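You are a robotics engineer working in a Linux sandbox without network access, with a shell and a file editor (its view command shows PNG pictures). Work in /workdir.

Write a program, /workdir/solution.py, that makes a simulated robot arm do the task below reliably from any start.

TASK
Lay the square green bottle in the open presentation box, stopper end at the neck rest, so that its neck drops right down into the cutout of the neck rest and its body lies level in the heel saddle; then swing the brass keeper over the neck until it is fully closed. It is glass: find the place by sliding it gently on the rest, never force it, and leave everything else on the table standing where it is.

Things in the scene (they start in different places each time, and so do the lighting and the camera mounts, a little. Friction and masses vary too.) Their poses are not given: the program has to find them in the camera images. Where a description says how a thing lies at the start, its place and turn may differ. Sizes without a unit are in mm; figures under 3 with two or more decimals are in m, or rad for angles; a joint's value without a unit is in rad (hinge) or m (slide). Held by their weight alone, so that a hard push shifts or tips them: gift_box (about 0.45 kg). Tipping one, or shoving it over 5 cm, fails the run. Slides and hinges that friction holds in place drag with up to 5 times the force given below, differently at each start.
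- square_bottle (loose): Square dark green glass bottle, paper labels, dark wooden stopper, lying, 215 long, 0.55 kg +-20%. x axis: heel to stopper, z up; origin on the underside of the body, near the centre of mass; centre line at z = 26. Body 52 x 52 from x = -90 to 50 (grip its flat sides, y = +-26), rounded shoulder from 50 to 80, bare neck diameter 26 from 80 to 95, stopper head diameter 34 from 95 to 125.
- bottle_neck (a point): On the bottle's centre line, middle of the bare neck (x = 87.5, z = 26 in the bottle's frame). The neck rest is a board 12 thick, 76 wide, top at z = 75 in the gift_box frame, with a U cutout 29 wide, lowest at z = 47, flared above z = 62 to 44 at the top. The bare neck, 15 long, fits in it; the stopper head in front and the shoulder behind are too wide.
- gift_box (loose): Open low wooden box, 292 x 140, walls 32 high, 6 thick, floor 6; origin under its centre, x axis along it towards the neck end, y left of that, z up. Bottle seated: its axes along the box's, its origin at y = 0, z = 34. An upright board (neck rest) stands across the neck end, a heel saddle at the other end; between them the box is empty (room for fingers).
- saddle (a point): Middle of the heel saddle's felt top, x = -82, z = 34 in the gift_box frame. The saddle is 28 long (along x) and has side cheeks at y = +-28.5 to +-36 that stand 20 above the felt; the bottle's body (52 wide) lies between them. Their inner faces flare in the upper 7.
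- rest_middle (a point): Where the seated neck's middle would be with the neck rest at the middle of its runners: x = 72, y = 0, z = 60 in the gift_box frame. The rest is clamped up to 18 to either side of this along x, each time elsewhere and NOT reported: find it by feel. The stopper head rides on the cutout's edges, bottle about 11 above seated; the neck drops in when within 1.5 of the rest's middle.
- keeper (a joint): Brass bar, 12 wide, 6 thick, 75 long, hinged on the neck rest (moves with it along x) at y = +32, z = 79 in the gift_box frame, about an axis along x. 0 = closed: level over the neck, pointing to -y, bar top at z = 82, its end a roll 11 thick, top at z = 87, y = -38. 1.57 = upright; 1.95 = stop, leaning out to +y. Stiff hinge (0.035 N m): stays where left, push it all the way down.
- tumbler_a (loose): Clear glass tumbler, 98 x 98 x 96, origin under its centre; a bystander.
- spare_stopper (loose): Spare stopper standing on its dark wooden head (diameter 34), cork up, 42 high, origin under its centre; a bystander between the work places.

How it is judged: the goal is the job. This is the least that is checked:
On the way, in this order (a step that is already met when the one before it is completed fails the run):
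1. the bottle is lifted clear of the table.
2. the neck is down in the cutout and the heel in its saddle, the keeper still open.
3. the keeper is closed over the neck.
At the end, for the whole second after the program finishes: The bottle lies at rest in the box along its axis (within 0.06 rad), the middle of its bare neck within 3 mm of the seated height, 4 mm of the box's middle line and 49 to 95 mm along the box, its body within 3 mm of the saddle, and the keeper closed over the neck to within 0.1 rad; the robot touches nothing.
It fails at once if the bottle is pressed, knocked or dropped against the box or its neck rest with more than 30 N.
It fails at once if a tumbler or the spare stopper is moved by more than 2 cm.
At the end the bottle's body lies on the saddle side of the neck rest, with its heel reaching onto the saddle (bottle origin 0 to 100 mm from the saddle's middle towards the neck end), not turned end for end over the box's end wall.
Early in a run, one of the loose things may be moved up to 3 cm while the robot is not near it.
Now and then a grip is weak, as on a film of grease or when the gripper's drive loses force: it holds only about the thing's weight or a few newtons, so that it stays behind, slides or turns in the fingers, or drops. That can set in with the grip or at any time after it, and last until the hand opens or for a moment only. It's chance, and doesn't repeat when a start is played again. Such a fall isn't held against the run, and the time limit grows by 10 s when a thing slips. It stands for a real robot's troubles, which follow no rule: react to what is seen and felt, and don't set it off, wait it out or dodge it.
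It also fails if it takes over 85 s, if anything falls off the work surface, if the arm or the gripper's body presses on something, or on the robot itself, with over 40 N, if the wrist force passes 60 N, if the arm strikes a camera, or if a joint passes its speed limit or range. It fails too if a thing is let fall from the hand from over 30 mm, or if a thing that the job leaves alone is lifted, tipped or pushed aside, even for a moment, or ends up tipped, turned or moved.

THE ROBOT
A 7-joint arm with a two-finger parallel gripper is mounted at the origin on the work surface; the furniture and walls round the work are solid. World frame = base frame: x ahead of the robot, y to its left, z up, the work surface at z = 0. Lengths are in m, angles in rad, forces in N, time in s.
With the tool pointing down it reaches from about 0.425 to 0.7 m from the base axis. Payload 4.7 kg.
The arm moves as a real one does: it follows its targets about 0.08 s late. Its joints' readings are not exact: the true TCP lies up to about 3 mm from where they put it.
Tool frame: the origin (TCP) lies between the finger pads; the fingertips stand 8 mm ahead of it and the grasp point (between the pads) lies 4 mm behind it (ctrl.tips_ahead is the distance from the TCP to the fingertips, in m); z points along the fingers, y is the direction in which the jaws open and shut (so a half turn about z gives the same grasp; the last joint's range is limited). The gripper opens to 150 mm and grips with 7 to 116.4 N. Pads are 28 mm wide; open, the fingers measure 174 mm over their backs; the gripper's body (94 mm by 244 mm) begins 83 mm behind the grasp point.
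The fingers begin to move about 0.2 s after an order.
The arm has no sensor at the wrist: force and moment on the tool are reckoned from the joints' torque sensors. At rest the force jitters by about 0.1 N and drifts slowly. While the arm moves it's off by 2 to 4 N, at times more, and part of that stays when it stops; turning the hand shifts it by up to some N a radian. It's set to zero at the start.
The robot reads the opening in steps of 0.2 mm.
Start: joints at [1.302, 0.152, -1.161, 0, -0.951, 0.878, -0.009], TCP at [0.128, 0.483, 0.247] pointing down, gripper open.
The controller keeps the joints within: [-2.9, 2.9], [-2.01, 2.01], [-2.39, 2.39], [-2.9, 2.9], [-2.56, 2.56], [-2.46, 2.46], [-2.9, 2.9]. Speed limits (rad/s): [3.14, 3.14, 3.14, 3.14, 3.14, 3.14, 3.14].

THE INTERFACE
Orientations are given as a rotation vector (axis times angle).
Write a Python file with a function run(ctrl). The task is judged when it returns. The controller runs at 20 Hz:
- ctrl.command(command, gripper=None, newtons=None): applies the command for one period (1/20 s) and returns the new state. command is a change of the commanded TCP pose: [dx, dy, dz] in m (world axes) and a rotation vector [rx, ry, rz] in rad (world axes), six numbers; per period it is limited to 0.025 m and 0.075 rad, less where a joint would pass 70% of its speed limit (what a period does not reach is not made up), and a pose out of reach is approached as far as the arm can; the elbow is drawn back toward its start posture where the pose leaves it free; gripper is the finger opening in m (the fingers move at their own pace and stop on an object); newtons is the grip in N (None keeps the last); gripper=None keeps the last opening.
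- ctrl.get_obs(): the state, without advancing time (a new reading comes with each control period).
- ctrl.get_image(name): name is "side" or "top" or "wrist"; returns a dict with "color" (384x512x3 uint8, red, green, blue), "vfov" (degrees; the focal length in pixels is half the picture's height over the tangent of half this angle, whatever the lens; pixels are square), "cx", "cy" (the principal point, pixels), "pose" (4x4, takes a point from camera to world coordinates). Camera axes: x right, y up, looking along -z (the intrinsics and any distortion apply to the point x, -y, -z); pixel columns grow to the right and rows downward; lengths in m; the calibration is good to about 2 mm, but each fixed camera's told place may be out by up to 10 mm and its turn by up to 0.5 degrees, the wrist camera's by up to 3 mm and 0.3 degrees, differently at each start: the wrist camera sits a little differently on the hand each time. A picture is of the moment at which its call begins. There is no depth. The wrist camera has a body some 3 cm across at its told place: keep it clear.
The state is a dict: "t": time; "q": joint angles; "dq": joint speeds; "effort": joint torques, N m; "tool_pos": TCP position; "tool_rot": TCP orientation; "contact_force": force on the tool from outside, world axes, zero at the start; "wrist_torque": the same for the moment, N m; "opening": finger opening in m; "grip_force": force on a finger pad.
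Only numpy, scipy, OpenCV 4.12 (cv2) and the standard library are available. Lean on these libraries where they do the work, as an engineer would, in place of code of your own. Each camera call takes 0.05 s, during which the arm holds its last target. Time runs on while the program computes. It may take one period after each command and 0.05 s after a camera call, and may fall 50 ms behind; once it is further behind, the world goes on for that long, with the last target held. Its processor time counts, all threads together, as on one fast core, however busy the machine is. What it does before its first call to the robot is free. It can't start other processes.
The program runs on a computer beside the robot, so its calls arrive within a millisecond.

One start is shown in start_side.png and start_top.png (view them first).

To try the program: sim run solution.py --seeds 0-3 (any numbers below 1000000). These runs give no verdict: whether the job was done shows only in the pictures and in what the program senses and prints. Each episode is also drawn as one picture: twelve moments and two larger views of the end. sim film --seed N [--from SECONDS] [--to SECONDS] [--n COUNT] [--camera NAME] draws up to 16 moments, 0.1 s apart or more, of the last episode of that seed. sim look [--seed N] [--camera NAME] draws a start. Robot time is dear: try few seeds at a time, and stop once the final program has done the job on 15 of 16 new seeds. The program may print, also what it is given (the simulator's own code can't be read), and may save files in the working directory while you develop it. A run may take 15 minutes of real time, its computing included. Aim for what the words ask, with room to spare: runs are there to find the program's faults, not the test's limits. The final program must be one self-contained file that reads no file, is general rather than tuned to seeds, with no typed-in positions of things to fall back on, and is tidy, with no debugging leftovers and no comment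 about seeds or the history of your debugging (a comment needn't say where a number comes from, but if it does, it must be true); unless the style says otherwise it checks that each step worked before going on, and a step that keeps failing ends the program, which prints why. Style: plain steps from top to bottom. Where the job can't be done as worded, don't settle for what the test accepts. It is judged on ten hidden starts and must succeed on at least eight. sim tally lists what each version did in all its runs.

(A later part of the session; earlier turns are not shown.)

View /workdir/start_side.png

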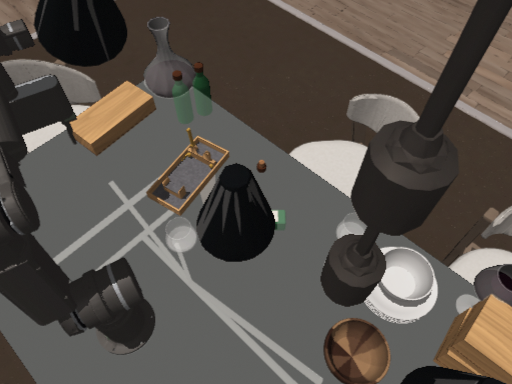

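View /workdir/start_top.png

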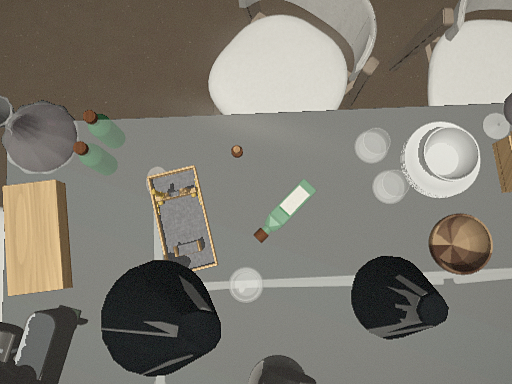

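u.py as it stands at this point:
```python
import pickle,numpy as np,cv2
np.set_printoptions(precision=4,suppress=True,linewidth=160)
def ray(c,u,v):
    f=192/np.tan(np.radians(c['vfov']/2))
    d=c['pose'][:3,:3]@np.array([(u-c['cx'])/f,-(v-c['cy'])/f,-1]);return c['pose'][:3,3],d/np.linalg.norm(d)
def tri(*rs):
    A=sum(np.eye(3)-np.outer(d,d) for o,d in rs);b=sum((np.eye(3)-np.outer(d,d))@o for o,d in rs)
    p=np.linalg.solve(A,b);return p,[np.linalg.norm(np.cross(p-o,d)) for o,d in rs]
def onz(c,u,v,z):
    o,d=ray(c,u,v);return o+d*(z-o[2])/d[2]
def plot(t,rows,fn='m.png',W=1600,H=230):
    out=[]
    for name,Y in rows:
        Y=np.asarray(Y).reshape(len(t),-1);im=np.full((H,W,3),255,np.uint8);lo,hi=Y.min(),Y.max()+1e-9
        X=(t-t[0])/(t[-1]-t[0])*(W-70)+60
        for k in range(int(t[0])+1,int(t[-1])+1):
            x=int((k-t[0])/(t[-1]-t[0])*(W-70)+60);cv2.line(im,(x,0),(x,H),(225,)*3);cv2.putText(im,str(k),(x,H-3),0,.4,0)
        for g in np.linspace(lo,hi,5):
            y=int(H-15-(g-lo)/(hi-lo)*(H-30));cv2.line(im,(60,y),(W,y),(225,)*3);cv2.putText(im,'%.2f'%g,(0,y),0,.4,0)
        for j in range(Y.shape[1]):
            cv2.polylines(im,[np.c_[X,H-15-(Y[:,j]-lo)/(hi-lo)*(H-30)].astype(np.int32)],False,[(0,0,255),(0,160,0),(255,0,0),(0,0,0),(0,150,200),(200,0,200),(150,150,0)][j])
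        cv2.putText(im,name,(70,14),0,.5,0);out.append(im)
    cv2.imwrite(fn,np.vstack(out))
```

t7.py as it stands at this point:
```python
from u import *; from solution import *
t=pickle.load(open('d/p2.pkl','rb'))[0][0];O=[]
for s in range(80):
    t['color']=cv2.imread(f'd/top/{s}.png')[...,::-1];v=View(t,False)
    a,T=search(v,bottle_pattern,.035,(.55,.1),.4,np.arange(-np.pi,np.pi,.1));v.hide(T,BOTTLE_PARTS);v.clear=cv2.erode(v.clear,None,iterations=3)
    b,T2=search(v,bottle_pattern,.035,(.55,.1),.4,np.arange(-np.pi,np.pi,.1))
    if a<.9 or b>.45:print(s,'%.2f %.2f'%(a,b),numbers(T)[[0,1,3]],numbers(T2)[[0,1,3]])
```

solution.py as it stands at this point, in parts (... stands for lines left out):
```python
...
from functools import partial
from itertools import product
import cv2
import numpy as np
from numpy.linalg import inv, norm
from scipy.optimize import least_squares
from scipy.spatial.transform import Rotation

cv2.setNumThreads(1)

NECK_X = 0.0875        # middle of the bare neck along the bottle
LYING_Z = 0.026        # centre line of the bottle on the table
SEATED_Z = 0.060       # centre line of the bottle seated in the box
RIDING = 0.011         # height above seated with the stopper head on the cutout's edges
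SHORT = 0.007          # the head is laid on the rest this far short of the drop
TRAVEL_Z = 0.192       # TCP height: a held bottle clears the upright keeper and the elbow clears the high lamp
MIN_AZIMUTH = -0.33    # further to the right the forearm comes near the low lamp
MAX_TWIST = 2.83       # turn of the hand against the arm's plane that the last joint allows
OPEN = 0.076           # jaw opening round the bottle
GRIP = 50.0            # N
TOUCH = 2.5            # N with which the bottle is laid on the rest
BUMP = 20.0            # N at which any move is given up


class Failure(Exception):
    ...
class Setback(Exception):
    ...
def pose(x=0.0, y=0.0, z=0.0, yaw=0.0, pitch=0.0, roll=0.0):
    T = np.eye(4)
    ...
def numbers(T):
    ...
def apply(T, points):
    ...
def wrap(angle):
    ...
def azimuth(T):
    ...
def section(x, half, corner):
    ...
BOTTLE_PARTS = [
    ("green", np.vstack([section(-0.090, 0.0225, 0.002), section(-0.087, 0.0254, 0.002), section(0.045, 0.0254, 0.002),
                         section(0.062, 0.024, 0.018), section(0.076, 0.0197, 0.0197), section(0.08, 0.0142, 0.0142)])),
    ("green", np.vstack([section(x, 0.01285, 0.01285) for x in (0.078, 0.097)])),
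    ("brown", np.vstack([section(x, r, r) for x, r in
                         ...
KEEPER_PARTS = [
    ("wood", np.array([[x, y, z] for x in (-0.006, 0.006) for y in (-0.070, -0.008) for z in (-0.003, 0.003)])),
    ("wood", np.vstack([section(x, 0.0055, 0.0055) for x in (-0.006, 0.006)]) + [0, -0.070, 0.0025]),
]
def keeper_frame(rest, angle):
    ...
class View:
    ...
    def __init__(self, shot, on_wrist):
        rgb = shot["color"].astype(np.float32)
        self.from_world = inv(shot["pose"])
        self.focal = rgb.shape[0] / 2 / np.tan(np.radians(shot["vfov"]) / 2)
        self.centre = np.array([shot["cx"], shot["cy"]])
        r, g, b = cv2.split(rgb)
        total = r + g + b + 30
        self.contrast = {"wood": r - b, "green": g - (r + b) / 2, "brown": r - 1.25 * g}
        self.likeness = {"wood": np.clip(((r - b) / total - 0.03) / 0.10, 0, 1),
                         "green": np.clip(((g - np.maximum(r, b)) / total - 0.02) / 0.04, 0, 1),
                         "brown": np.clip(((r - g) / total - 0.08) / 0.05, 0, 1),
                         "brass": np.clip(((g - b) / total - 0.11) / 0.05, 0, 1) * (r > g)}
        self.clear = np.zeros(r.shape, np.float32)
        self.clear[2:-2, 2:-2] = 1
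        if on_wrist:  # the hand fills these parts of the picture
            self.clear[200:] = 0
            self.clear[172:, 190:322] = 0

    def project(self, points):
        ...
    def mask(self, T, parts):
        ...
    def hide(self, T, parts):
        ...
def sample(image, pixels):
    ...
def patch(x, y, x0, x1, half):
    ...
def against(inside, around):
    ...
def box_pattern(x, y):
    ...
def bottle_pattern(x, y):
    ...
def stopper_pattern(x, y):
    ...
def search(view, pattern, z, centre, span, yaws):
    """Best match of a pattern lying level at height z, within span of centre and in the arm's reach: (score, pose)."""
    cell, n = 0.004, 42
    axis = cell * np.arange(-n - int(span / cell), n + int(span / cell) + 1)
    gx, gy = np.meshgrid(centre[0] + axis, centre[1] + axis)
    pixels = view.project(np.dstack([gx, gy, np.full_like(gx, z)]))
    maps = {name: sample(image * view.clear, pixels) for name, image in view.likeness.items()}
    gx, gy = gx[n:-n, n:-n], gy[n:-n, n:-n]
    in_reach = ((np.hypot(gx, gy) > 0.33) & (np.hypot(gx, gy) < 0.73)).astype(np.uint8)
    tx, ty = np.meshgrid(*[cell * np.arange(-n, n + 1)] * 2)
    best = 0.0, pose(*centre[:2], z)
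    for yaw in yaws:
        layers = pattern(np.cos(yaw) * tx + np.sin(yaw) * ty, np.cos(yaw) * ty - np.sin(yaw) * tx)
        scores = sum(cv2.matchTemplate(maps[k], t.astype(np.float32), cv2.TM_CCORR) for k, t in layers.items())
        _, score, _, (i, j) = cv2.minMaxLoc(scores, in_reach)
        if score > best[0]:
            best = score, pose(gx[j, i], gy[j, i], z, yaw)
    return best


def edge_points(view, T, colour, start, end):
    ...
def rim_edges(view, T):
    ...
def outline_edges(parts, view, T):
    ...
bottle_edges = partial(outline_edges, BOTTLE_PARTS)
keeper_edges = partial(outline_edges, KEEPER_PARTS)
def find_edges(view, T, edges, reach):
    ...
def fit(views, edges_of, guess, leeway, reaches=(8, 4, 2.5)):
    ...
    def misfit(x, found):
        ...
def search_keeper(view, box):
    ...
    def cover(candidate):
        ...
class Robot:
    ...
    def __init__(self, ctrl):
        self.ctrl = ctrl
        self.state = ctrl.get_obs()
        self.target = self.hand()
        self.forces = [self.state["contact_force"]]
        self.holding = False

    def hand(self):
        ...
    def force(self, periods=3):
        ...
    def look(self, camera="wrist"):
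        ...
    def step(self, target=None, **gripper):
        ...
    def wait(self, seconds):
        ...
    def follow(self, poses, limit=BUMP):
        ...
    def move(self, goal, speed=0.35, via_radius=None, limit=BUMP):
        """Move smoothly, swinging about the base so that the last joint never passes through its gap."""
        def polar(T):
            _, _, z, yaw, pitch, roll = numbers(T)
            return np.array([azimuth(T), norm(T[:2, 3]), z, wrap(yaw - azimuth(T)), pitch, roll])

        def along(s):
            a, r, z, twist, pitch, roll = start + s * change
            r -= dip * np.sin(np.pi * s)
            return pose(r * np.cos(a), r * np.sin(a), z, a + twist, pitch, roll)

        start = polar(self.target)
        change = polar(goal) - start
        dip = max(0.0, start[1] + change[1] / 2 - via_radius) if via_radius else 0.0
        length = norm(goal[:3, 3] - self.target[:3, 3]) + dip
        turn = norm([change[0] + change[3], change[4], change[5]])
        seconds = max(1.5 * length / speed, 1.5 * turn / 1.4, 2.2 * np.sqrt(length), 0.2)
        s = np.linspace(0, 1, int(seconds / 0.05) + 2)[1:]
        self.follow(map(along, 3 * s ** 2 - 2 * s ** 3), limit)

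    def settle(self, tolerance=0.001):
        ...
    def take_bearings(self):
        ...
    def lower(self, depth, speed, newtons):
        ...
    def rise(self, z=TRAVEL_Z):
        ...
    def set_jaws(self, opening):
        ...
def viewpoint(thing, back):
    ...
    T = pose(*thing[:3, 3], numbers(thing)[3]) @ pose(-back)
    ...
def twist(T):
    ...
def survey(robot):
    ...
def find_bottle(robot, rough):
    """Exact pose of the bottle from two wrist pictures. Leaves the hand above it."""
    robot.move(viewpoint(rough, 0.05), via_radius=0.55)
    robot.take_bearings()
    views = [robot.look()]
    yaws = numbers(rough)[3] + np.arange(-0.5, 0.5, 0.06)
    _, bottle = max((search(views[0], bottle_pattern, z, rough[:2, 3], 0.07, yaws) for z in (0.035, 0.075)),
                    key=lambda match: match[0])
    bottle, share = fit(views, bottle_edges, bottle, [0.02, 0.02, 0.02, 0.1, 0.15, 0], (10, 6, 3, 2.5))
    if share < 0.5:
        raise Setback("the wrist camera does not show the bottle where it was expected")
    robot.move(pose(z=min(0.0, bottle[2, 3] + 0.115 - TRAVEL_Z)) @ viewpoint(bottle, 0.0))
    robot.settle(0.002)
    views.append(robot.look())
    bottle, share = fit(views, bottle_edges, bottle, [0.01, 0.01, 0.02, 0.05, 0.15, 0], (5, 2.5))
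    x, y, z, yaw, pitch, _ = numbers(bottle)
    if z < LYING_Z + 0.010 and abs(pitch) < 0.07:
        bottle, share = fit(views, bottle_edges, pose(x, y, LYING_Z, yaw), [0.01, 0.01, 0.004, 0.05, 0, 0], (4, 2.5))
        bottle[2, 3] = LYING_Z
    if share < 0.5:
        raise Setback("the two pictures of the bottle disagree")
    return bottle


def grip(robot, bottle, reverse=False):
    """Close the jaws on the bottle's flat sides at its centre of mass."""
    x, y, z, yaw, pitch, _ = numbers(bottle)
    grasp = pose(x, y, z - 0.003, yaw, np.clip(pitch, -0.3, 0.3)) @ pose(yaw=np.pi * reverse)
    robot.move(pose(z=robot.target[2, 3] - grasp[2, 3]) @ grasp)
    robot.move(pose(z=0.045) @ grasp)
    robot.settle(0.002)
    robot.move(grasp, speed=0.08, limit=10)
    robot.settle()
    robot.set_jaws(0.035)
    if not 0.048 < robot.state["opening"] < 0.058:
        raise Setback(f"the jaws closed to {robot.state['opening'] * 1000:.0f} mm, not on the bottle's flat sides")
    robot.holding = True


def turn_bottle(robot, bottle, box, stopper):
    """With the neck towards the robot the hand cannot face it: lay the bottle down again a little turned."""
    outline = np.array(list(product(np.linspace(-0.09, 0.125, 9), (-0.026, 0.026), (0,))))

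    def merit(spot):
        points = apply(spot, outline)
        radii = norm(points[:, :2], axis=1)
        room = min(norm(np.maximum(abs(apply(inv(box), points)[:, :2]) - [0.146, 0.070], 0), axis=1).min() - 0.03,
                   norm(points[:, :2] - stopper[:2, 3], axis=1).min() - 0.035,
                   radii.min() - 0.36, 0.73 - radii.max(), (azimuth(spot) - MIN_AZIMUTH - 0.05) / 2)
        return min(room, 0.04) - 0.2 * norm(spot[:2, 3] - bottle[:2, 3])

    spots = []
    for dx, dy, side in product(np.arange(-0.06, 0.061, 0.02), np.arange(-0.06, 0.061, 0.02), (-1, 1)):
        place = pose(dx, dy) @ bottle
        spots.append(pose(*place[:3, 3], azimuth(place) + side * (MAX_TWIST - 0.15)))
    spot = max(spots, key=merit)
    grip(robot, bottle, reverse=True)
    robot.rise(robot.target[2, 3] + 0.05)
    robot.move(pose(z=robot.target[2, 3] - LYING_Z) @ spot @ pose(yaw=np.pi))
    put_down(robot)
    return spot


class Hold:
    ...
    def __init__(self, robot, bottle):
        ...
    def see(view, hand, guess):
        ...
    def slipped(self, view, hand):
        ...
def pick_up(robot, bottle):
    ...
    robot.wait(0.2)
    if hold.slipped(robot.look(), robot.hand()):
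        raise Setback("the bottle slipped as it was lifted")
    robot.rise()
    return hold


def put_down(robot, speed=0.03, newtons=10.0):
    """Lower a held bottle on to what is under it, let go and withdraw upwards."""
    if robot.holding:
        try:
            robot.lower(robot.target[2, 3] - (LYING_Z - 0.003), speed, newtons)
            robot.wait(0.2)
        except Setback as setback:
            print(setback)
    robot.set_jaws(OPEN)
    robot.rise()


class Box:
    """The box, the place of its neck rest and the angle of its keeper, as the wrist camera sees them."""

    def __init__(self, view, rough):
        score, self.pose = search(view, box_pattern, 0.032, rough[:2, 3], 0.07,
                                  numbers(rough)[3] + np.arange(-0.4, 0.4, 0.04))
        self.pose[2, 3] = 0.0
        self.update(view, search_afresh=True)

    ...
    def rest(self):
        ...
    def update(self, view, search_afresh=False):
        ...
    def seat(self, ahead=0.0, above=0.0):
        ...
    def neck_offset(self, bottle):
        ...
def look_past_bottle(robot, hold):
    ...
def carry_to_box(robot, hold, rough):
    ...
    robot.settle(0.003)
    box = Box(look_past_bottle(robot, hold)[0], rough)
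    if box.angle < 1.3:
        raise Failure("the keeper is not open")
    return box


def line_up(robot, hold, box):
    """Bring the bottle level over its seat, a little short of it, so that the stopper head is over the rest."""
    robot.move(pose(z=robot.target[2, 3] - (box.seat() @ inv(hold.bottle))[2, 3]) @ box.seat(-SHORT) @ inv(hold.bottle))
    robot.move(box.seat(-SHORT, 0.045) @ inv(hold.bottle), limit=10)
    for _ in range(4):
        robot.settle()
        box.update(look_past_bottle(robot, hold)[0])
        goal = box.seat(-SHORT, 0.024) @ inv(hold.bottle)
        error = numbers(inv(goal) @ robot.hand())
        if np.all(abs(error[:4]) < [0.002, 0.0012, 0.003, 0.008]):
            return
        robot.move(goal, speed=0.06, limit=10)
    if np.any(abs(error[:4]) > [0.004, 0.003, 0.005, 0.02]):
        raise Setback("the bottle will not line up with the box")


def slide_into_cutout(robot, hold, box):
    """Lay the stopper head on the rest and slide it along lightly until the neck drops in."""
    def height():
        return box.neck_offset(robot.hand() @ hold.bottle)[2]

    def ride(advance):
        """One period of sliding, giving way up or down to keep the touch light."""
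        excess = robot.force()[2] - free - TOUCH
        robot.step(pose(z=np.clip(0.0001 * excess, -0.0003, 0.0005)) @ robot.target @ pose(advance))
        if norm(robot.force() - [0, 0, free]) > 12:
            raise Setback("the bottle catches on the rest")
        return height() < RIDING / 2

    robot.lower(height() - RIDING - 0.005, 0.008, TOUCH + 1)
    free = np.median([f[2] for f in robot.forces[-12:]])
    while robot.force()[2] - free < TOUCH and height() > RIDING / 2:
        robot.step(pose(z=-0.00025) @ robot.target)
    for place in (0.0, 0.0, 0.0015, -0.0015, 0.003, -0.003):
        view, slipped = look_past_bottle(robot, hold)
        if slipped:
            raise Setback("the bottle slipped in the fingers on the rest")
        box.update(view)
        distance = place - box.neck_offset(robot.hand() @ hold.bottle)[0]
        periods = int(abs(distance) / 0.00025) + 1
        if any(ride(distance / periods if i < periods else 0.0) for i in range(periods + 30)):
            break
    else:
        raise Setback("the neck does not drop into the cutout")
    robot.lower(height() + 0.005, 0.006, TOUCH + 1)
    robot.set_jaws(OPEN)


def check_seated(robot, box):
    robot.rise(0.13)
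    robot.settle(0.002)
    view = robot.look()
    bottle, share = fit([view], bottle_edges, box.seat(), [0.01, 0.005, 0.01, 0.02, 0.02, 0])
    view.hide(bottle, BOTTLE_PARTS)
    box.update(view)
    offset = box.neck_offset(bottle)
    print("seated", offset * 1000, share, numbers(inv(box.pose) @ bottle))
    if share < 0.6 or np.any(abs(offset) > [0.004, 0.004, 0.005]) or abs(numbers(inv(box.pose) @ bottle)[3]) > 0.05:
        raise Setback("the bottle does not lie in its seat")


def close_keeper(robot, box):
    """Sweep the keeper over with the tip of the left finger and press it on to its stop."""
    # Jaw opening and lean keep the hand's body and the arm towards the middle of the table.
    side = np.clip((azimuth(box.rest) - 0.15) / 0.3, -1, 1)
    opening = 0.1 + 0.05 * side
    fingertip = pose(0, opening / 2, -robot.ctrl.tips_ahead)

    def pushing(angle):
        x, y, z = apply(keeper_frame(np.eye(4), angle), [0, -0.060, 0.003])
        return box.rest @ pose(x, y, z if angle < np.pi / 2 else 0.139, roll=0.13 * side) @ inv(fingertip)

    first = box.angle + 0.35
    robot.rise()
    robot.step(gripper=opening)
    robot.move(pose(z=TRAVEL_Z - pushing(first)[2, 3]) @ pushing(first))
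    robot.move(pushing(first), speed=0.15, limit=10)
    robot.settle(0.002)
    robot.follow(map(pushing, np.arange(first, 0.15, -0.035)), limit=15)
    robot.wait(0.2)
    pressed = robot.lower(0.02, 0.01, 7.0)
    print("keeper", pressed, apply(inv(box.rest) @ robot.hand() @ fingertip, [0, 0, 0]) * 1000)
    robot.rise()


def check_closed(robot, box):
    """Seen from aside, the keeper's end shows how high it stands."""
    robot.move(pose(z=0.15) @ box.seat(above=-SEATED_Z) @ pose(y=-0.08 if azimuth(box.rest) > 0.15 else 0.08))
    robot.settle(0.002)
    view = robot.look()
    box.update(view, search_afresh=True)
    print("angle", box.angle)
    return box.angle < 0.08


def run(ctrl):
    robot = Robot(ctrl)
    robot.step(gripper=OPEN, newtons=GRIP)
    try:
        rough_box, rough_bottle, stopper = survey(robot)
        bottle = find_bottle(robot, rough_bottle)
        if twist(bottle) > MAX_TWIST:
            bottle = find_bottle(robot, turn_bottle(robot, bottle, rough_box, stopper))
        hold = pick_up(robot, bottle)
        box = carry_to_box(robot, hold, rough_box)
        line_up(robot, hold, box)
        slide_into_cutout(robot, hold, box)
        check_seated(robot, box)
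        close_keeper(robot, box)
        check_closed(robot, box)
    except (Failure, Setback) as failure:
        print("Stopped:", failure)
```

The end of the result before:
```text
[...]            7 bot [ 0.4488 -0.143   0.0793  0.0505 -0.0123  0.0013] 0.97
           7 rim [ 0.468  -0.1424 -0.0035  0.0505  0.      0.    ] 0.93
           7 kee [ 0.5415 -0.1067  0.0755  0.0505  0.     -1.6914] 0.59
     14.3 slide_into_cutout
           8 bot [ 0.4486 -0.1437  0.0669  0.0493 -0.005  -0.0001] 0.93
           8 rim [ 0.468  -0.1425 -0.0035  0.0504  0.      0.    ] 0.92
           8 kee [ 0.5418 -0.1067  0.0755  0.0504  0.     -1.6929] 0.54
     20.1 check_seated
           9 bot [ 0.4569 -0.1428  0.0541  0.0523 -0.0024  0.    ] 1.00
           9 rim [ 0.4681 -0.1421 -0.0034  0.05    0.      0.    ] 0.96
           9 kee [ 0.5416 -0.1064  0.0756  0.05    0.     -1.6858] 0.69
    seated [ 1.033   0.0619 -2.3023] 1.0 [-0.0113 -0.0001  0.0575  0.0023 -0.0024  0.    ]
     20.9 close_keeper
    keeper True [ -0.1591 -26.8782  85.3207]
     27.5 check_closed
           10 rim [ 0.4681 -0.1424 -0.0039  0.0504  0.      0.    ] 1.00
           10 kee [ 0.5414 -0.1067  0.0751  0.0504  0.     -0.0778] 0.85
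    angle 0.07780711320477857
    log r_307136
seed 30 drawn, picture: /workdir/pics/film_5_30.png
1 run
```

```bash
cd /workdir; cat > pl.py <<'E'
from u import *; import sys; from solution import *
D,L=pickle.load(open('d/%s.pkl'%sys.argv[1],'rb'));a,b=map(float,sys.argv[2:4])
L=[o for o in L if a<=o['t']<=b];g=lambda k:np.array([o[k] for o in L]);t=g('t');p=g('tool_pos');c=g('cmd')
plot(t,[('x',np.c_[c[:,0],p[:,0]]*1e3),('y',np.c_[c[:,1],p[:,1]]*1e3),('z',np.c_[c[:,2],p[:,2]]*1e3),('F',g('contact_force')),('M',g('wrist_torque'))],W=1300,H=220)
E
cat > ov.py <<'E'
from u import *; import sys; from solution import *
D,L=pickle.load(open('d/%s.pkl'%sys.argv[1],'rb'));O=[];sc=2
for i in map(int,sys.argv[2:]):
    d=D[i];v=View(d,True);im=cv2.resize(d['color'][...,::-1],None,fx=sc,fy=sc,interpolation=cv2.INTER_CUBIC)
    for n,T,q in {f[0]:f for f in d.get('fits',[])}.values():
        for p in v.project(apply(T,[e[1] for e in dict(rim=rim_edges,bot=bottle_edges,kee=keeper_edges)[n](v,T)])): cv2.circle(im,tuple(np.int32((p+.5)*sc)),1,(255,0,255),-1)
    O.append(cv2.putText(im[:440,200:840].copy(),str(i),(3,20),0,.7,(0,255,255),2))
while len(O)%3:O.append(O[0]*0)
cv2.imwrite('o.png',np.vstack([np.hstack(O[i:i+3]) for i in range(0,len(O),3)]))
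E
python3 pl.py r_307136 14 20.2; cp m.png m1.png; python3 pl.py r_307136 23 27.3; python3 -c "
import cv2,numpy as np
cv2.imwrite('m.png',np.hstack([cv2.imread('m1.png'),cv2.imread('m.png')]))"; python3 ov.py r_307136 5 6 7 8 9 10
```

View /workdir/m.png

View /workdir/o.png

View /workdir/pics/film_5_30.png

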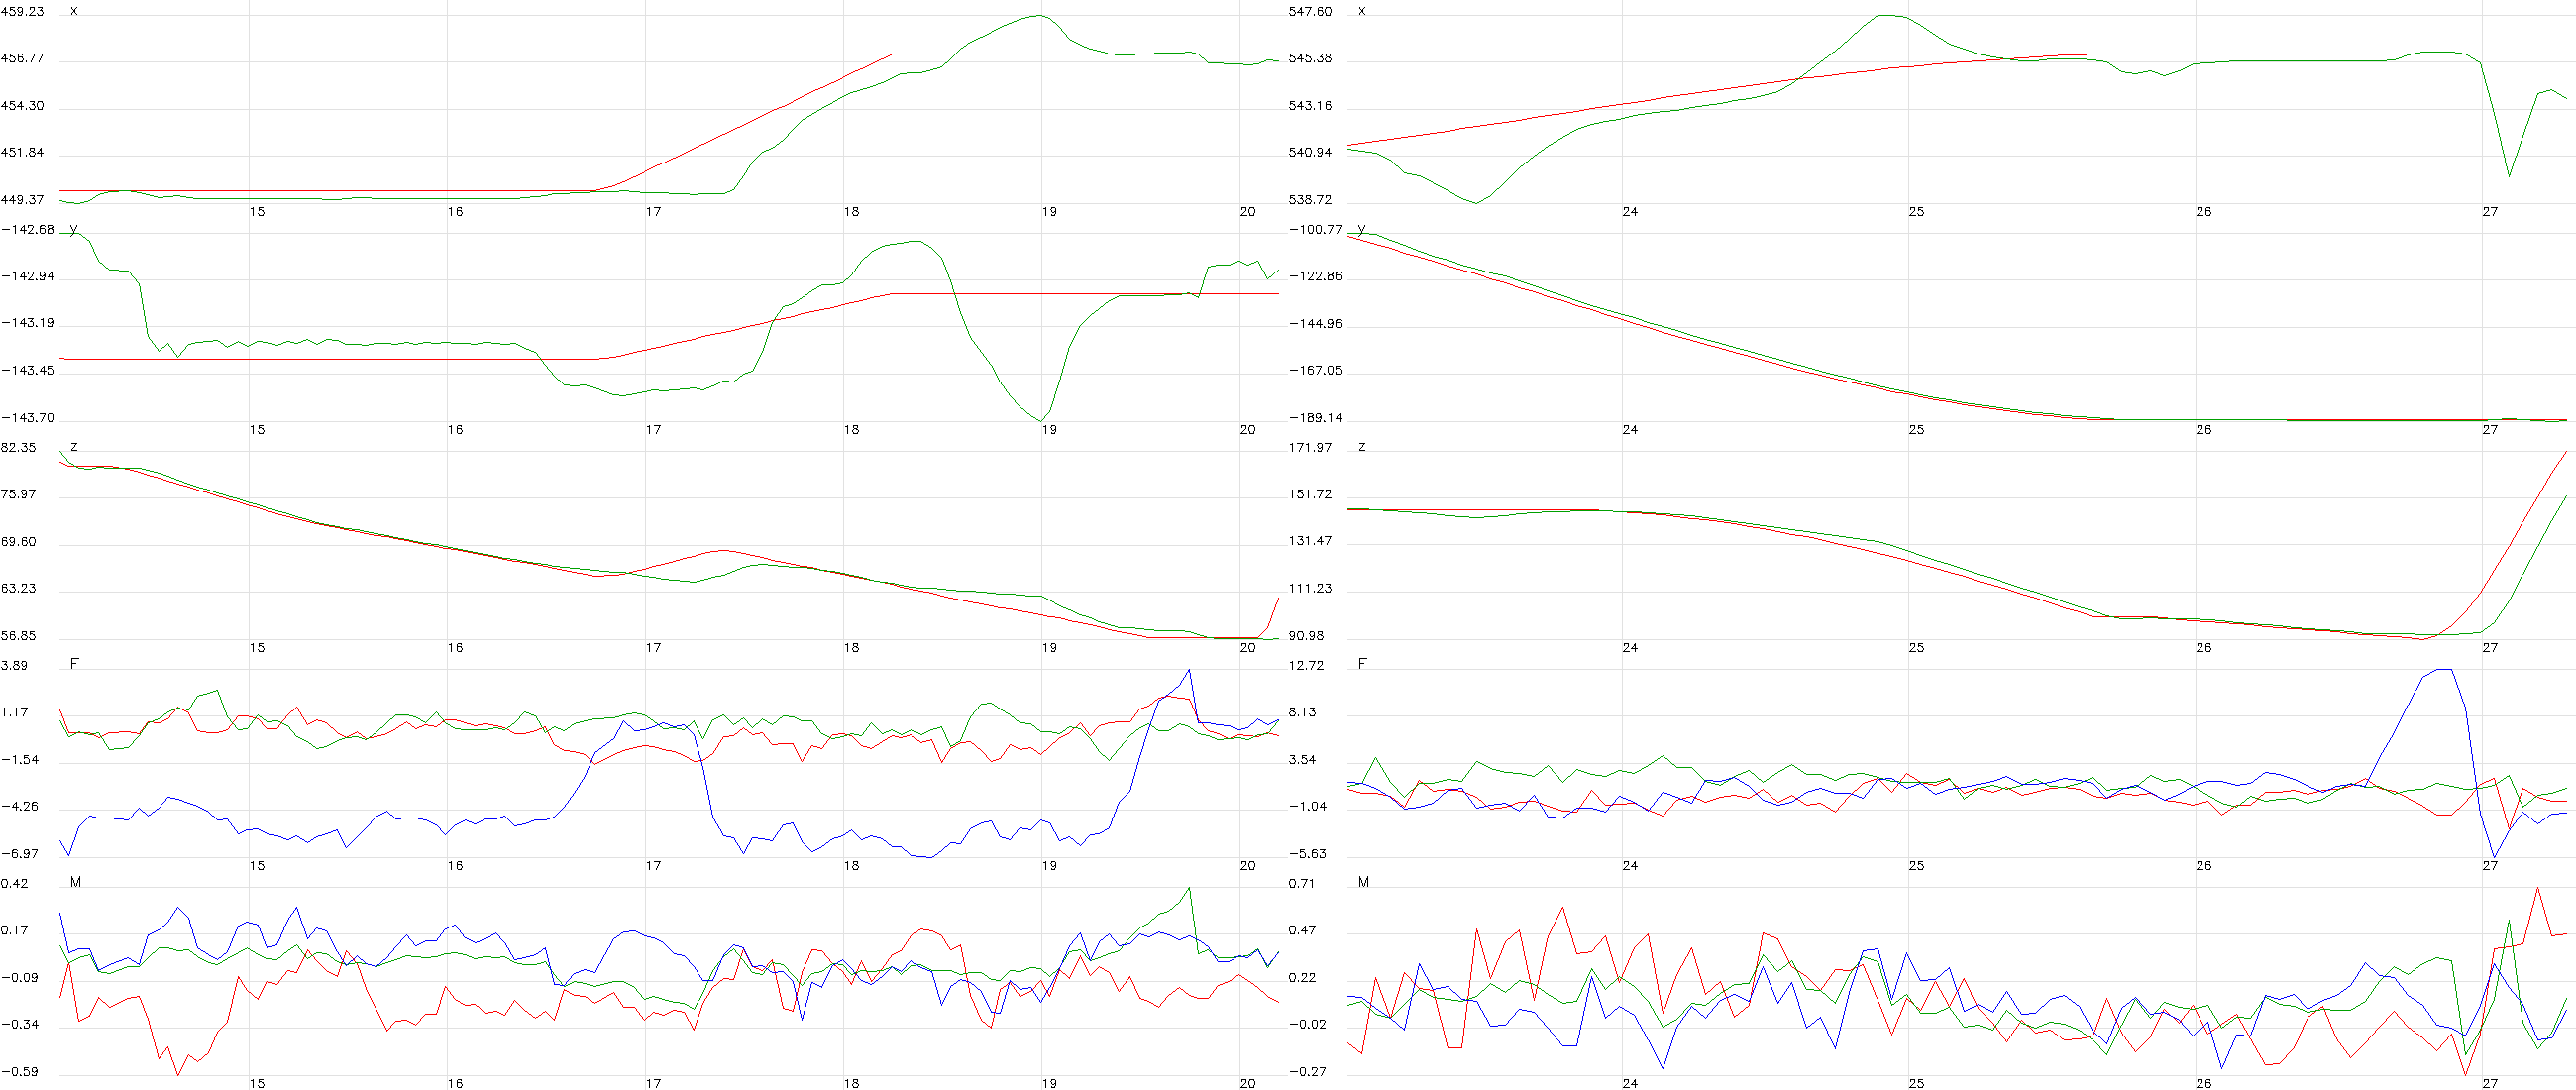

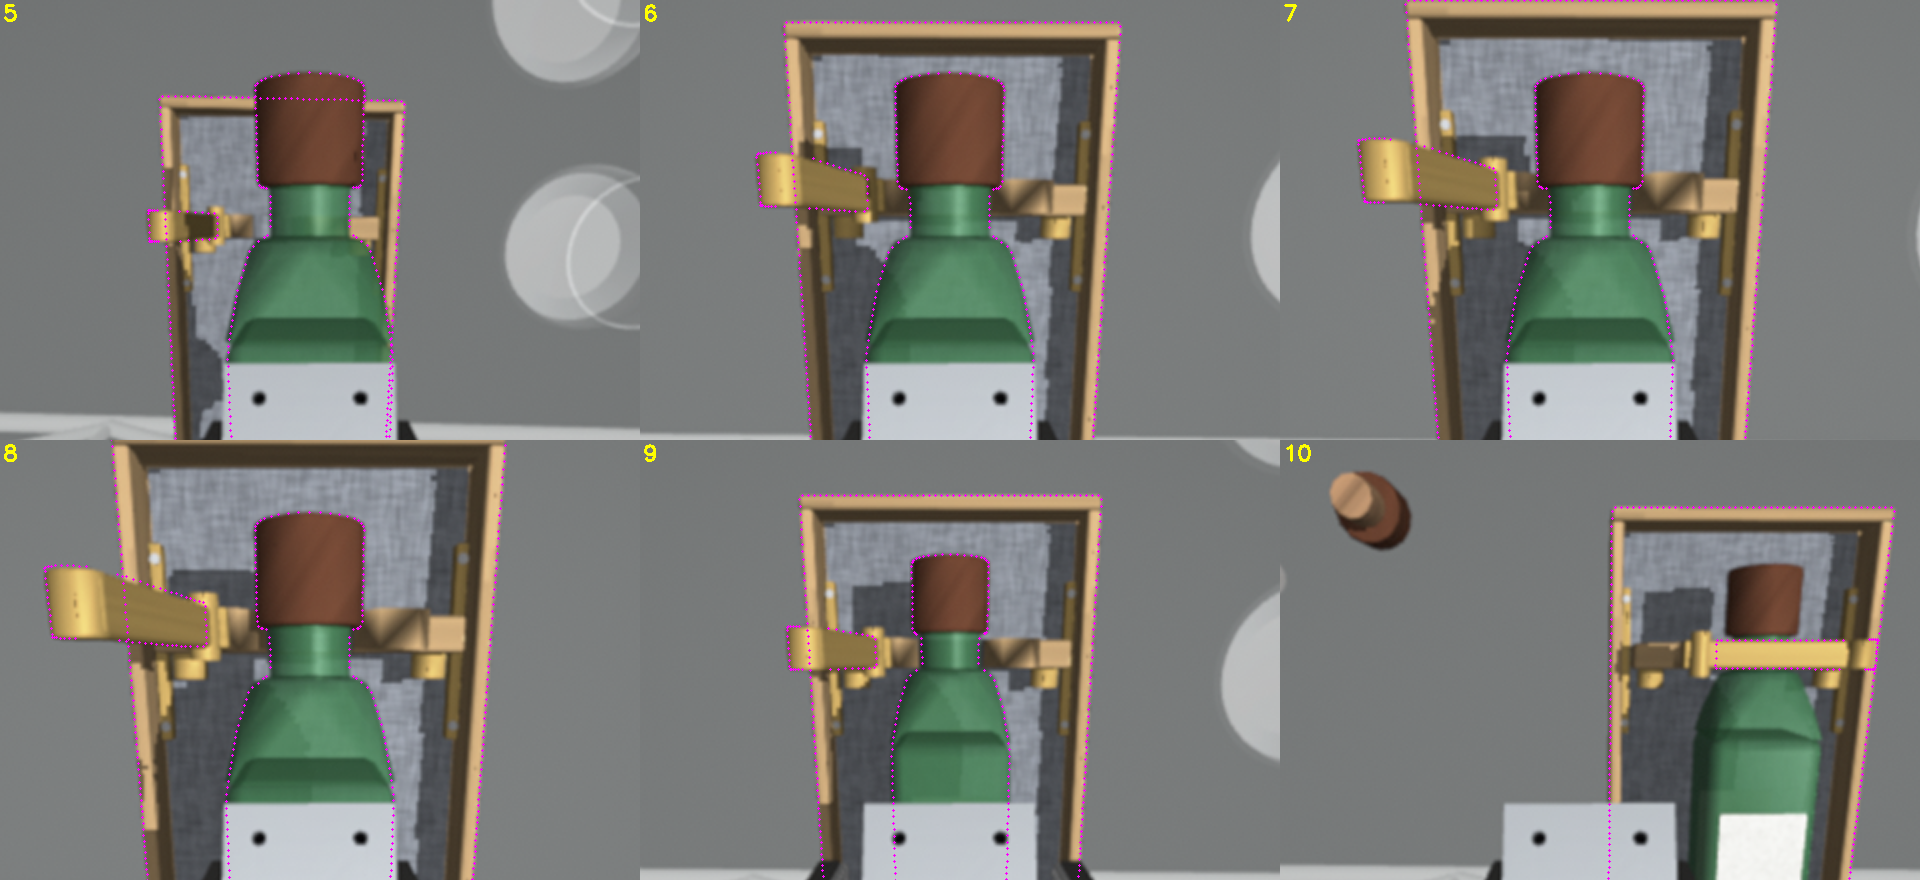

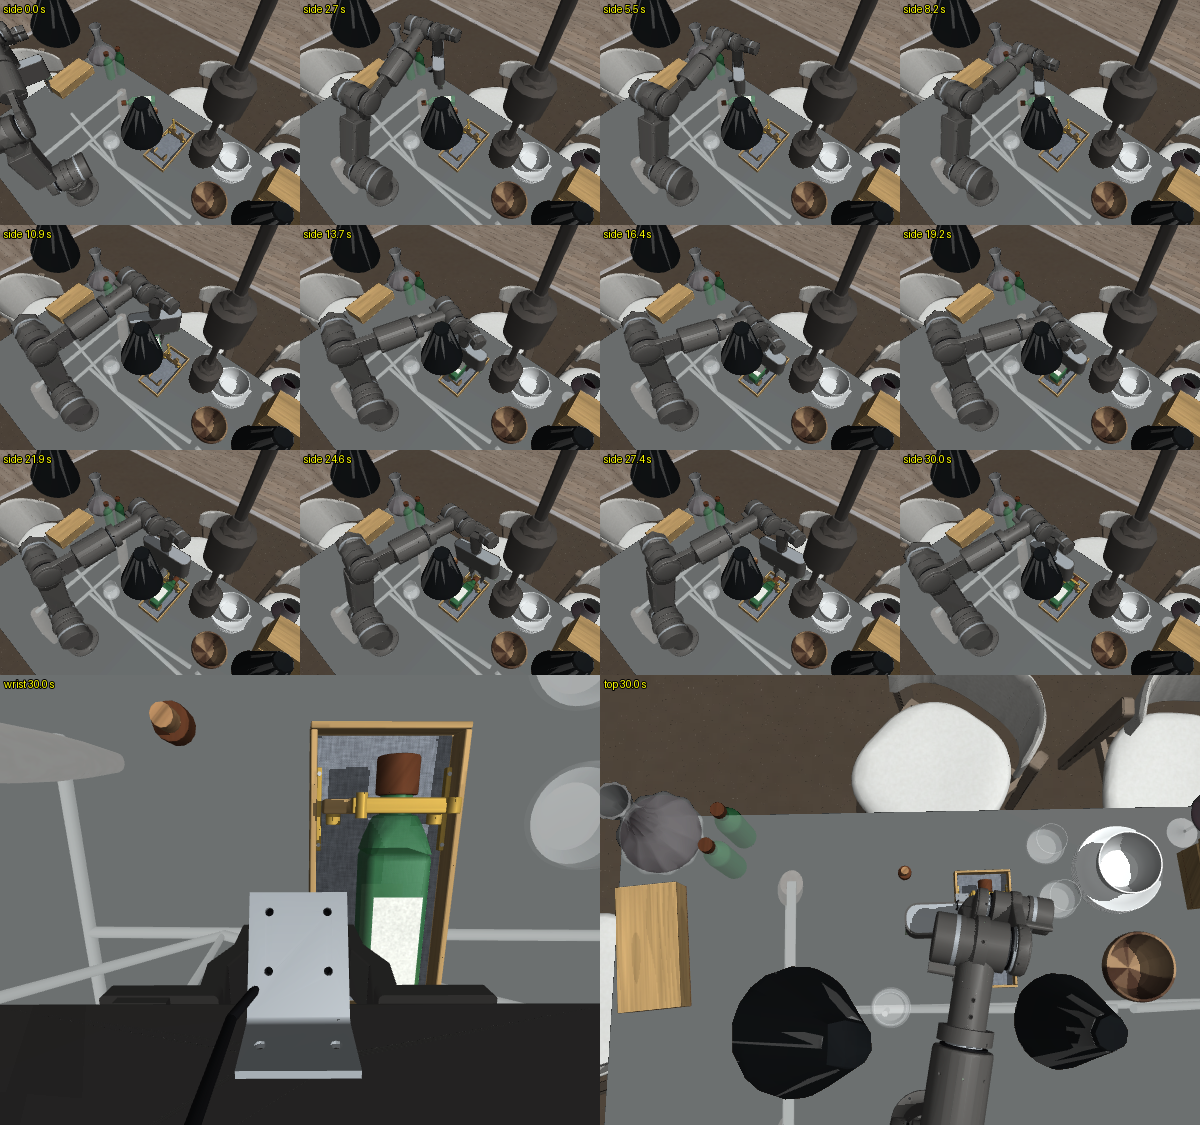

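```bash
cd /workdir; python3 - <<'E'
s=open('solution.py').read()
def rep(a,b):
    global s
    assert s.count(a)==1,a
    s=s.replace(a,b)
def between(a,b,new):
    global s
    i=s.index(a);j=s.index(b,i) if b else len(s)
    s=s[:i]+new+s[j:]
rep("in_reach = ((np.hypot(gx, gy) > 0.33) & (np.hypot(gx, gy) < 0.73)).astype(np.uint8)",
    "in_reach = ((np.hypot(gx, gy) > 0.33) & (np.hypot(gx, gy) < 0.75) & (abs(gy) < WORK_WIDTH)).astype(np.uint8)")
rep("MAX_TWIST = ","WORK_WIDTH = 0.40      # the table is crowded with tableware beyond this far to either side\nMAX_TWIST = ")
rep("/ total - 0.08) / 0.05","/ total - 0.06) / 0.06")
rep("SHORT = 0.007          # the head is laid on the rest this far short of the drop","SHORT = 0.019          # the slide starts this far short of where the rest is seen")
rep("if via_radius else 0.0","* min(1.0, abs(change[0]) / 0.4) if via_radius else 0.0")
rep("    yaws = numbers(rough)[3] + np.arange(-0.5, 0.5, 0.06)\n","    yaws = np.arange(-np.pi, np.pi, 0.08)\n")
rep("bottle[2, 3] + 0.115","bottle[2, 3] + 0.13")
rep("    put_down(robot)\n    return spot","    put_down(robot, LYING_Z, 0.04, 10)\n    return spot")
between("def put_down","class Box",'''def put_down(robot, lowest, speed, newtons):
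    """Lower a held bottle on to what is under it, at most to the height lowest, let go and withdraw upwards."""
    if robot.holding:
        robot.holding = False
        robot.lower(robot.target[2, 3] - (lowest - 0.004), speed, newtons)
    robot.set_jaws(OPEN)
    robot.rise()


''')
rep("score, self.pose = search","_, self.pose = search")
between("def line_up",None,'''def line_up(robot, hold, box):
    """Bring the bottle level over its seat, a little short of it, so that the stopper head is over the rest."""
    def hand_for(above):
        return box.seat(-SHORT, above) @ inv(hold.bottle)

    robot.move(hand_for(0.11), limit=10)
    robot.move(hand_for(0.04), limit=10)
    for above in (0.028, 0.028, 0.028, RIDING + 0.006):
        robot.settle()
        box.update(look_past_bottle(robot, hold)[0])
        _, sideways, _, yaw, _, _ = numbers(inv(hand_for(0)) @ robot.hand())
        if abs(sideways) < 0.0012 and abs(yaw) < 0.008:
            break
        robot.move(hand_for(above), speed=0.06, limit=10)
    if abs(sideways) > 0.003 or abs(yaw) > 0.02:
        raise Setback("the bottle will not line up with the box")
    robot.move(hand_for(RIDING + 0.006), speed=0.04, limit=8)
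    robot.settle()


def slide_into_cutout(robot, hold, box):
    """Glide the stopper head on to the rest and slide it along with a light touch until the neck drops in.

    The slide halts where the picture puts the rest. If the rest still bears the head there, it goes on
    to the places on either side.
    """
    def neck():
        return box.neck_offset(robot.hand() @ hold.bottle)

    def slide(distance):
        """Advance at 5 mm/s, then dwell, all the while giving way up or down. True once the neck has dropped."""
        periods = int(abs(distance) / 0.00025) + 1
        for period in range(periods + 36):
            moving = period < periods
            support = robot.force(2) - free
            if norm(support) > 12:
                raise Setback("the bottle catches on the rest")
            give = np.clip((0.00005 if moving else 0.0001) * (support[2] - TOUCH), -0.00025, 0.0004)
            robot.step(pose(z=give) @ robot.target @ pose(distance / periods * moving))
            if neck()[2] < RIDING / 2:
                return True
        return False

    for _ in range(12):  # the force reading differs in motion, so its zero is taken under way
        robot.step(pose(z=-0.0001) @ robot.target @ pose(0.00025))
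    free = robot.force(10)
    dropped = slide(SHORT - 0.003)
    for place in (0.0, 0.002, -0.002, 0.004):
        if dropped:
            break
        view, slipped = look_past_bottle(robot, hold)
        if slipped:
            raise Setback("the bottle has slipped in the fingers on the rest")
        box.update(view)
        dropped = slide(place - neck()[0])
    if not dropped:
        raise Setback("the neck does not drop into the cutout")
    robot.lower(neck()[2] + 0.004, 0.005, TOUCH)


def check_seated(robot, box):
    robot.rise(0.14)
    robot.settle(0.002)
    view = robot.look()
    bottle, share = fit([view], bottle_edges, box.seat(), [0.01, 0.005, 0.01, 0.02, 0.02, 0])
    view.hide(bottle, BOTTLE_PARTS)
    box.update(view)
    offset, turn = box.neck_offset(bottle), numbers(inv(box.pose) @ bottle)[3]
    if share < 0.6 or np.any(abs(offset) > [0.004, 0.004, 0.005]) or abs(turn) > 0.05:
        raise Setback("the bottle does not lie in its seat")
    print(f"Bottle seated: neck {np.round(offset * 1000, 1)} mm from the middle of its seat.")


def close_keeper(robot, box):
    """Sweep the keeper over with the tip of the left finger and press it on to its stop."""
    # Jaw opening and lean keep the hand's body and the arm towards the middle of the table.
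    side = np.clip((azimuth(box.rest) - 0.15) / 0.3, -1, 1)
    opening = 0.1 + 0.05 * side
    fingertip = pose(0, opening / 2, -robot.ctrl.tips_ahead)

    def pushing(angle):
        x, y, z = apply(keeper_frame(np.eye(4), min(angle, np.pi / 2)), [0, -0.060, 0.003])
        y += 0.060 * max(0.0, angle - np.pi / 2)  # a keeper that leans outwards is pushed level
        return box.rest @ pose(x, y, z, roll=0.13 * side) @ inv(fingertip)

    first = box.angle + 0.35
    robot.rise()
    robot.step(gripper=opening)
    robot.move(pose(z=TRAVEL_Z - pushing(first)[2, 3]) @ pushing(first))
    robot.move(pushing(first), speed=0.15, limit=10)
    robot.settle(0.002)
    robot.follow(map(pushing, np.arange(first, 0.15, -0.035)), limit=15)
    robot.wait(0.2)
    pressed = robot.lower(0.02, 0.01, 7.0)
    robot.rise(0.14)
    if not pressed:
        raise Setback("the keeper's stop was not felt")


def check_closed(robot, box):
    """Seen from behind, a keeper that is not right down runs askew across the picture."""
    robot.move(pose(z=0.14 - TRAVEL_Z) @ viewpoint(box.seat(), 0.06))
    robot.settle(0.002)
    box.update(robot.look(), search_afresh=True)
    if box.angle > 0.07:
        raise Setback(f"the keeper stands {box.angle:.2f} rad open")
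    print(f"Keeper closed: {box.angle:.2f} rad.")


# ---------------------------------------------------------------- the job

def lay_bottle_in_box(robot):
    rough_bottle = None
    for _ in range(5):
        bottle = None
        try:
            if rough_bottle is None:
                rough_box, rough_bottle, stopper = survey(robot)
            bottle = find_bottle(robot, rough_bottle)
            if twist(bottle) > MAX_TWIST:
                bottle = find_bottle(robot, turn_bottle(robot, bottle, rough_box, stopper))
            hold = pick_up(robot, bottle)
            box = carry_to_box(robot, hold, rough_box)
            try:
                line_up(robot, hold, box)
                slide_into_cutout(robot, hold, box)
                robot.set_jaws(OPEN)
            except Setback as setback:
                print("Laying the bottle down as it is:", setback)
                put_down(robot, SEATED_Z, 0.008, 4)
            check_seated(robot, box)
            return box
        except Setback as setback:
            print("Starting again:", setback)
            if robot.holding:  # back to where it came from
                robot.holding = False
                robot.move(pose(z=robot.target[2, 3] - bottle[2, 3]) @ bottle, via_radius=0.5)
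            put_down(robot, LYING_Z, 0.02, 10)
            rough_bottle = None if bottle is None else robot.hand()
    raise Failure("the bottle could not be seated")


def shut_keeper(robot, box):
    for _ in range(3):
        try:
            close_keeper(robot, box)
            check_closed(robot, box)
            return
        except Setback as setback:
            print("Pushing the keeper again:", setback)
    raise Failure("the keeper could not be closed")


def run(ctrl):
    robot = Robot(ctrl)
    robot.step(gripper=OPEN, newtons=GRIP)
    try:
        box = lay_bottle_in_box(robot)
        shut_keeper(robot, box)
    except (Failure, Setback) as failure:
        print("Stopped:", failure)
''')
open('solution.py','w').write(s)
E
python3 t7.py
```

```text
29 0.72 0.28 [0.374  0.328  2.9584] [0.638  0.036  1.6584]
41 0.80 0.21 [ 0.59    0.18   -1.4416] [ 0.342   0.216  -0.2416]
71 0.84 0.08 [ 0.454   0.156  -1.3416] [0.646  0.016  1.6584]
79 0.77 0.06 [0.478  0.012  1.6584] [0.486  0.088  0.4584]
```

```bash
cd /workdir; cat > ed.py <<'E'
s=open('/workdir/solution.py').read()
def rep(a,b):
    global s
    assert s.count(a)==1,a
    s=s.replace(a,b)
def between(a,b,new):
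    global s
    i=s.index(a);j=s.index(b,i) if b else len(s)
    s=s[:i]+new+s[j:]
def save(): open('/workdir/solution.py','w').write(s)
E
python3 - <<'E'
exec(open('ed.py').read())
between("            if robot.holding:  # back","            rough_bottle = None if","            put_back(robot)\n")
rep("class Box:",'''def put_back(robot):
    """Return a bottle that is still held to where it was taken from, and empty the hand."""
    if robot.holding:
        try:
            robot.move(pose(z=robot.target[2, 3] - robot.grasp[2, 3]) @ robot.grasp, via_radius=0.5)
        except Setback as setback:
            print("On the way back:", setback)
    put_down(robot, LYING_Z, 0.02, 10)


class Box:''')
rep("    robot.holding = True\n","    robot.holding, robot.grasp = True, grasp\n")
rep('''        self.forces = [self.state["contact_force"]]
        self.holding = False
''','''        self.forces = [self.state["contact_force"]]
        self.holding = False
        self.grasp = None  # hand pose in which the bottle was last gripped
''')
save()
E
python3 mkdbg.py 0; sim run dbg.py --seeds 0; sim run dbg.py --seeds 7
```

```text
seed 0: stopped at 85.00 s: out of time (85.0 s, 2.03 s of it while the program computed)
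  peaks (forces smoothed over 0.04 s; joint_speed as a share of its limit): {'wrist_N': 8.43, 'joint_speed': 0.61}
  printed:
      0.1 survey
      0.4 find_bottle
           2 bot [ 0.5293  0.2585  0.0247 -2.7386  0.0486  0.    ] 0.60
           2 bot [ 0.5304  0.259   0.024  -2.741   0.      0.    ] 0.59
      4.7 turn_bottle
     11.2 put_down
     13.9 find_bottle
     19.2 pick_up
    Starting again: the bottle slipped as it was lifted
     22.7 put_down
     25.2 find_bottle
     28.4 pick_up
     33.2 carry_to_box
           11 kee [ 0.6475 -0.097   0.077  -0.2375  0.     -1.44  ] 0.00
    Starting again: the keeper is not clear in the wrist picture
     37.9 put_down
     47.9 find_bottle
     50.8 pick_up
     55.6 carry_to_box
           16 kee [ 0.6474 -0.097   0.0774 -0.2373  0.     -1.44  ] 0.00
    Starting again: the keeper is not clear in the wrist picture
     60.3 put_down
     70.3 find_bottle
     72.8 pick_up
     77.6 carry_to_box
           21 kee [ 0.6474 -0.097   0.0772 -0.238   0.     -1.44  ] 0.00
    Starting again: the keeper is not clear in the wrist picture
     82.3 put_down
    log r_346225
seed 0 drawn, picture: /workdir/pics/film_6_0.png
1 run
seed 7: stopped at 85.00 s: out of time (85.0 s, 2.12 s of it while the program computed)
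  peaks (forces smoothed over 0.04 s; joint_speed as a share of its limit): {'wrist_N': 10.47, 'joint_speed': 0.38}
  printed:
      0.1 survey
      0.3 find_bottle
      5.4 pick_up
      9.6 carry_to_box
           5 kee [ 0.5968  0.4043  0.0777 -0.1305  0.     -1.7134] 0.50
     12.5 line_up
           6 kee [ 0.5972  0.4043  0.0773 -0.1311  0.     -1.7185] 0.39
    Laying the bottle down as it is: the keeper is not clear in the wrist picture
     14.0 put_down
     19.4 check_seated
           7 bot [ 0.4852  0.3872  0.0641 -0.135   0.0052  0.    ] 0.68
           7 kee [ 0.597   0.4043  0.0776 -0.1305  0.     -1.7145] 0.50
    Starting again: the bottle does not lie in its seat
     20.3 put_down
     21.2 find_bottle
     23.9 pick_up
     28.0 carry_to_box
           12 kee [ 0.5968  0.4043  0.0778 -0.13    0.     -1.7139] 0.56
     29.1 line_up
           13 kee [ 0.5973  0.4043  0.0774 -0.131   0.     -1.7182] 0.38
    Laying the bottle down as it is: the keeper is not clear in the wrist picture
     30.7 put_down
     36.0 check_seated
           14 bot [ 0.4855  0.3874  0.0641 -0.1362  0.0048  0.    ] 0.67
           14 kee [ 0.5971  0.4043  0.0776 -0.1304  0.     -1.7143] 0.50
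    Starting again: the bottle does not lie in its seat
     36.9 put_down
     37.8 find_bottle
     40.6 pick_up
     45.4 carry_to_box
           19 kee [ 0.597   0.4042  0.0778 -0.1296  0.     -1.7133] 0.53
     46.6 line_up
           20 kee [ 0.5972  0.4043  0.0773 -0.1308  0.     -1.7185] 0.35
    Laying the bottle down as it is: the keeper is not clear in the wrist picture
     48.3 put_down
     53.6 check_seated
           21 bot [ 0.4839  0.3873  0.0625 -0.1339 -0.0044  0.    ] 0.44
           21 kee [ 0.597   0.4043  0.0777 -0.1301  0.     -1.7135] 0.47
    Starting again: the bottle does not lie in its seat
     54.6 put_down
     55.5 find_bottle
     58.3 pick_up
     62.3 carry_to_box
           26 kee [ 0.5967  0.4043  0.0777 -0.1297  0.     -1.7138] 0.56
     63.5 line_up
           27 kee [ 0.5972  0.4043  0.0773 -0.1307  0.     -1.7183] 0.36
    Laying the bottle down as it is: the keeper is not clear in the wrist picture
     64.9 put_down
     70.2 check_seated
           28 kee [ 0.597   0.4043  0.0776 -0.1301  0.     -1.7136] 0.48
    Starting again: the bottle does not lie in its seat
     71.1 put_down
     72.0 find_bottle
     74.8 pick_up
     79.6 carry_to_box
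           33 kee [ 0.5968  0.4043  0.0778 -0.1289  0.     -1.7135] 0.56
     80.8 line_up
           34 kee [ 0.5972  0.4043  0.0773 -0.1299  0.     -1.7186] 0.34
    Laying the bottle down as it is: the keeper is not clear in the wrist picture
     82.7 put_down
    log r_341369
seed 7 drawn, picture: /workdir/pics/film_7_7.png
1 run
```

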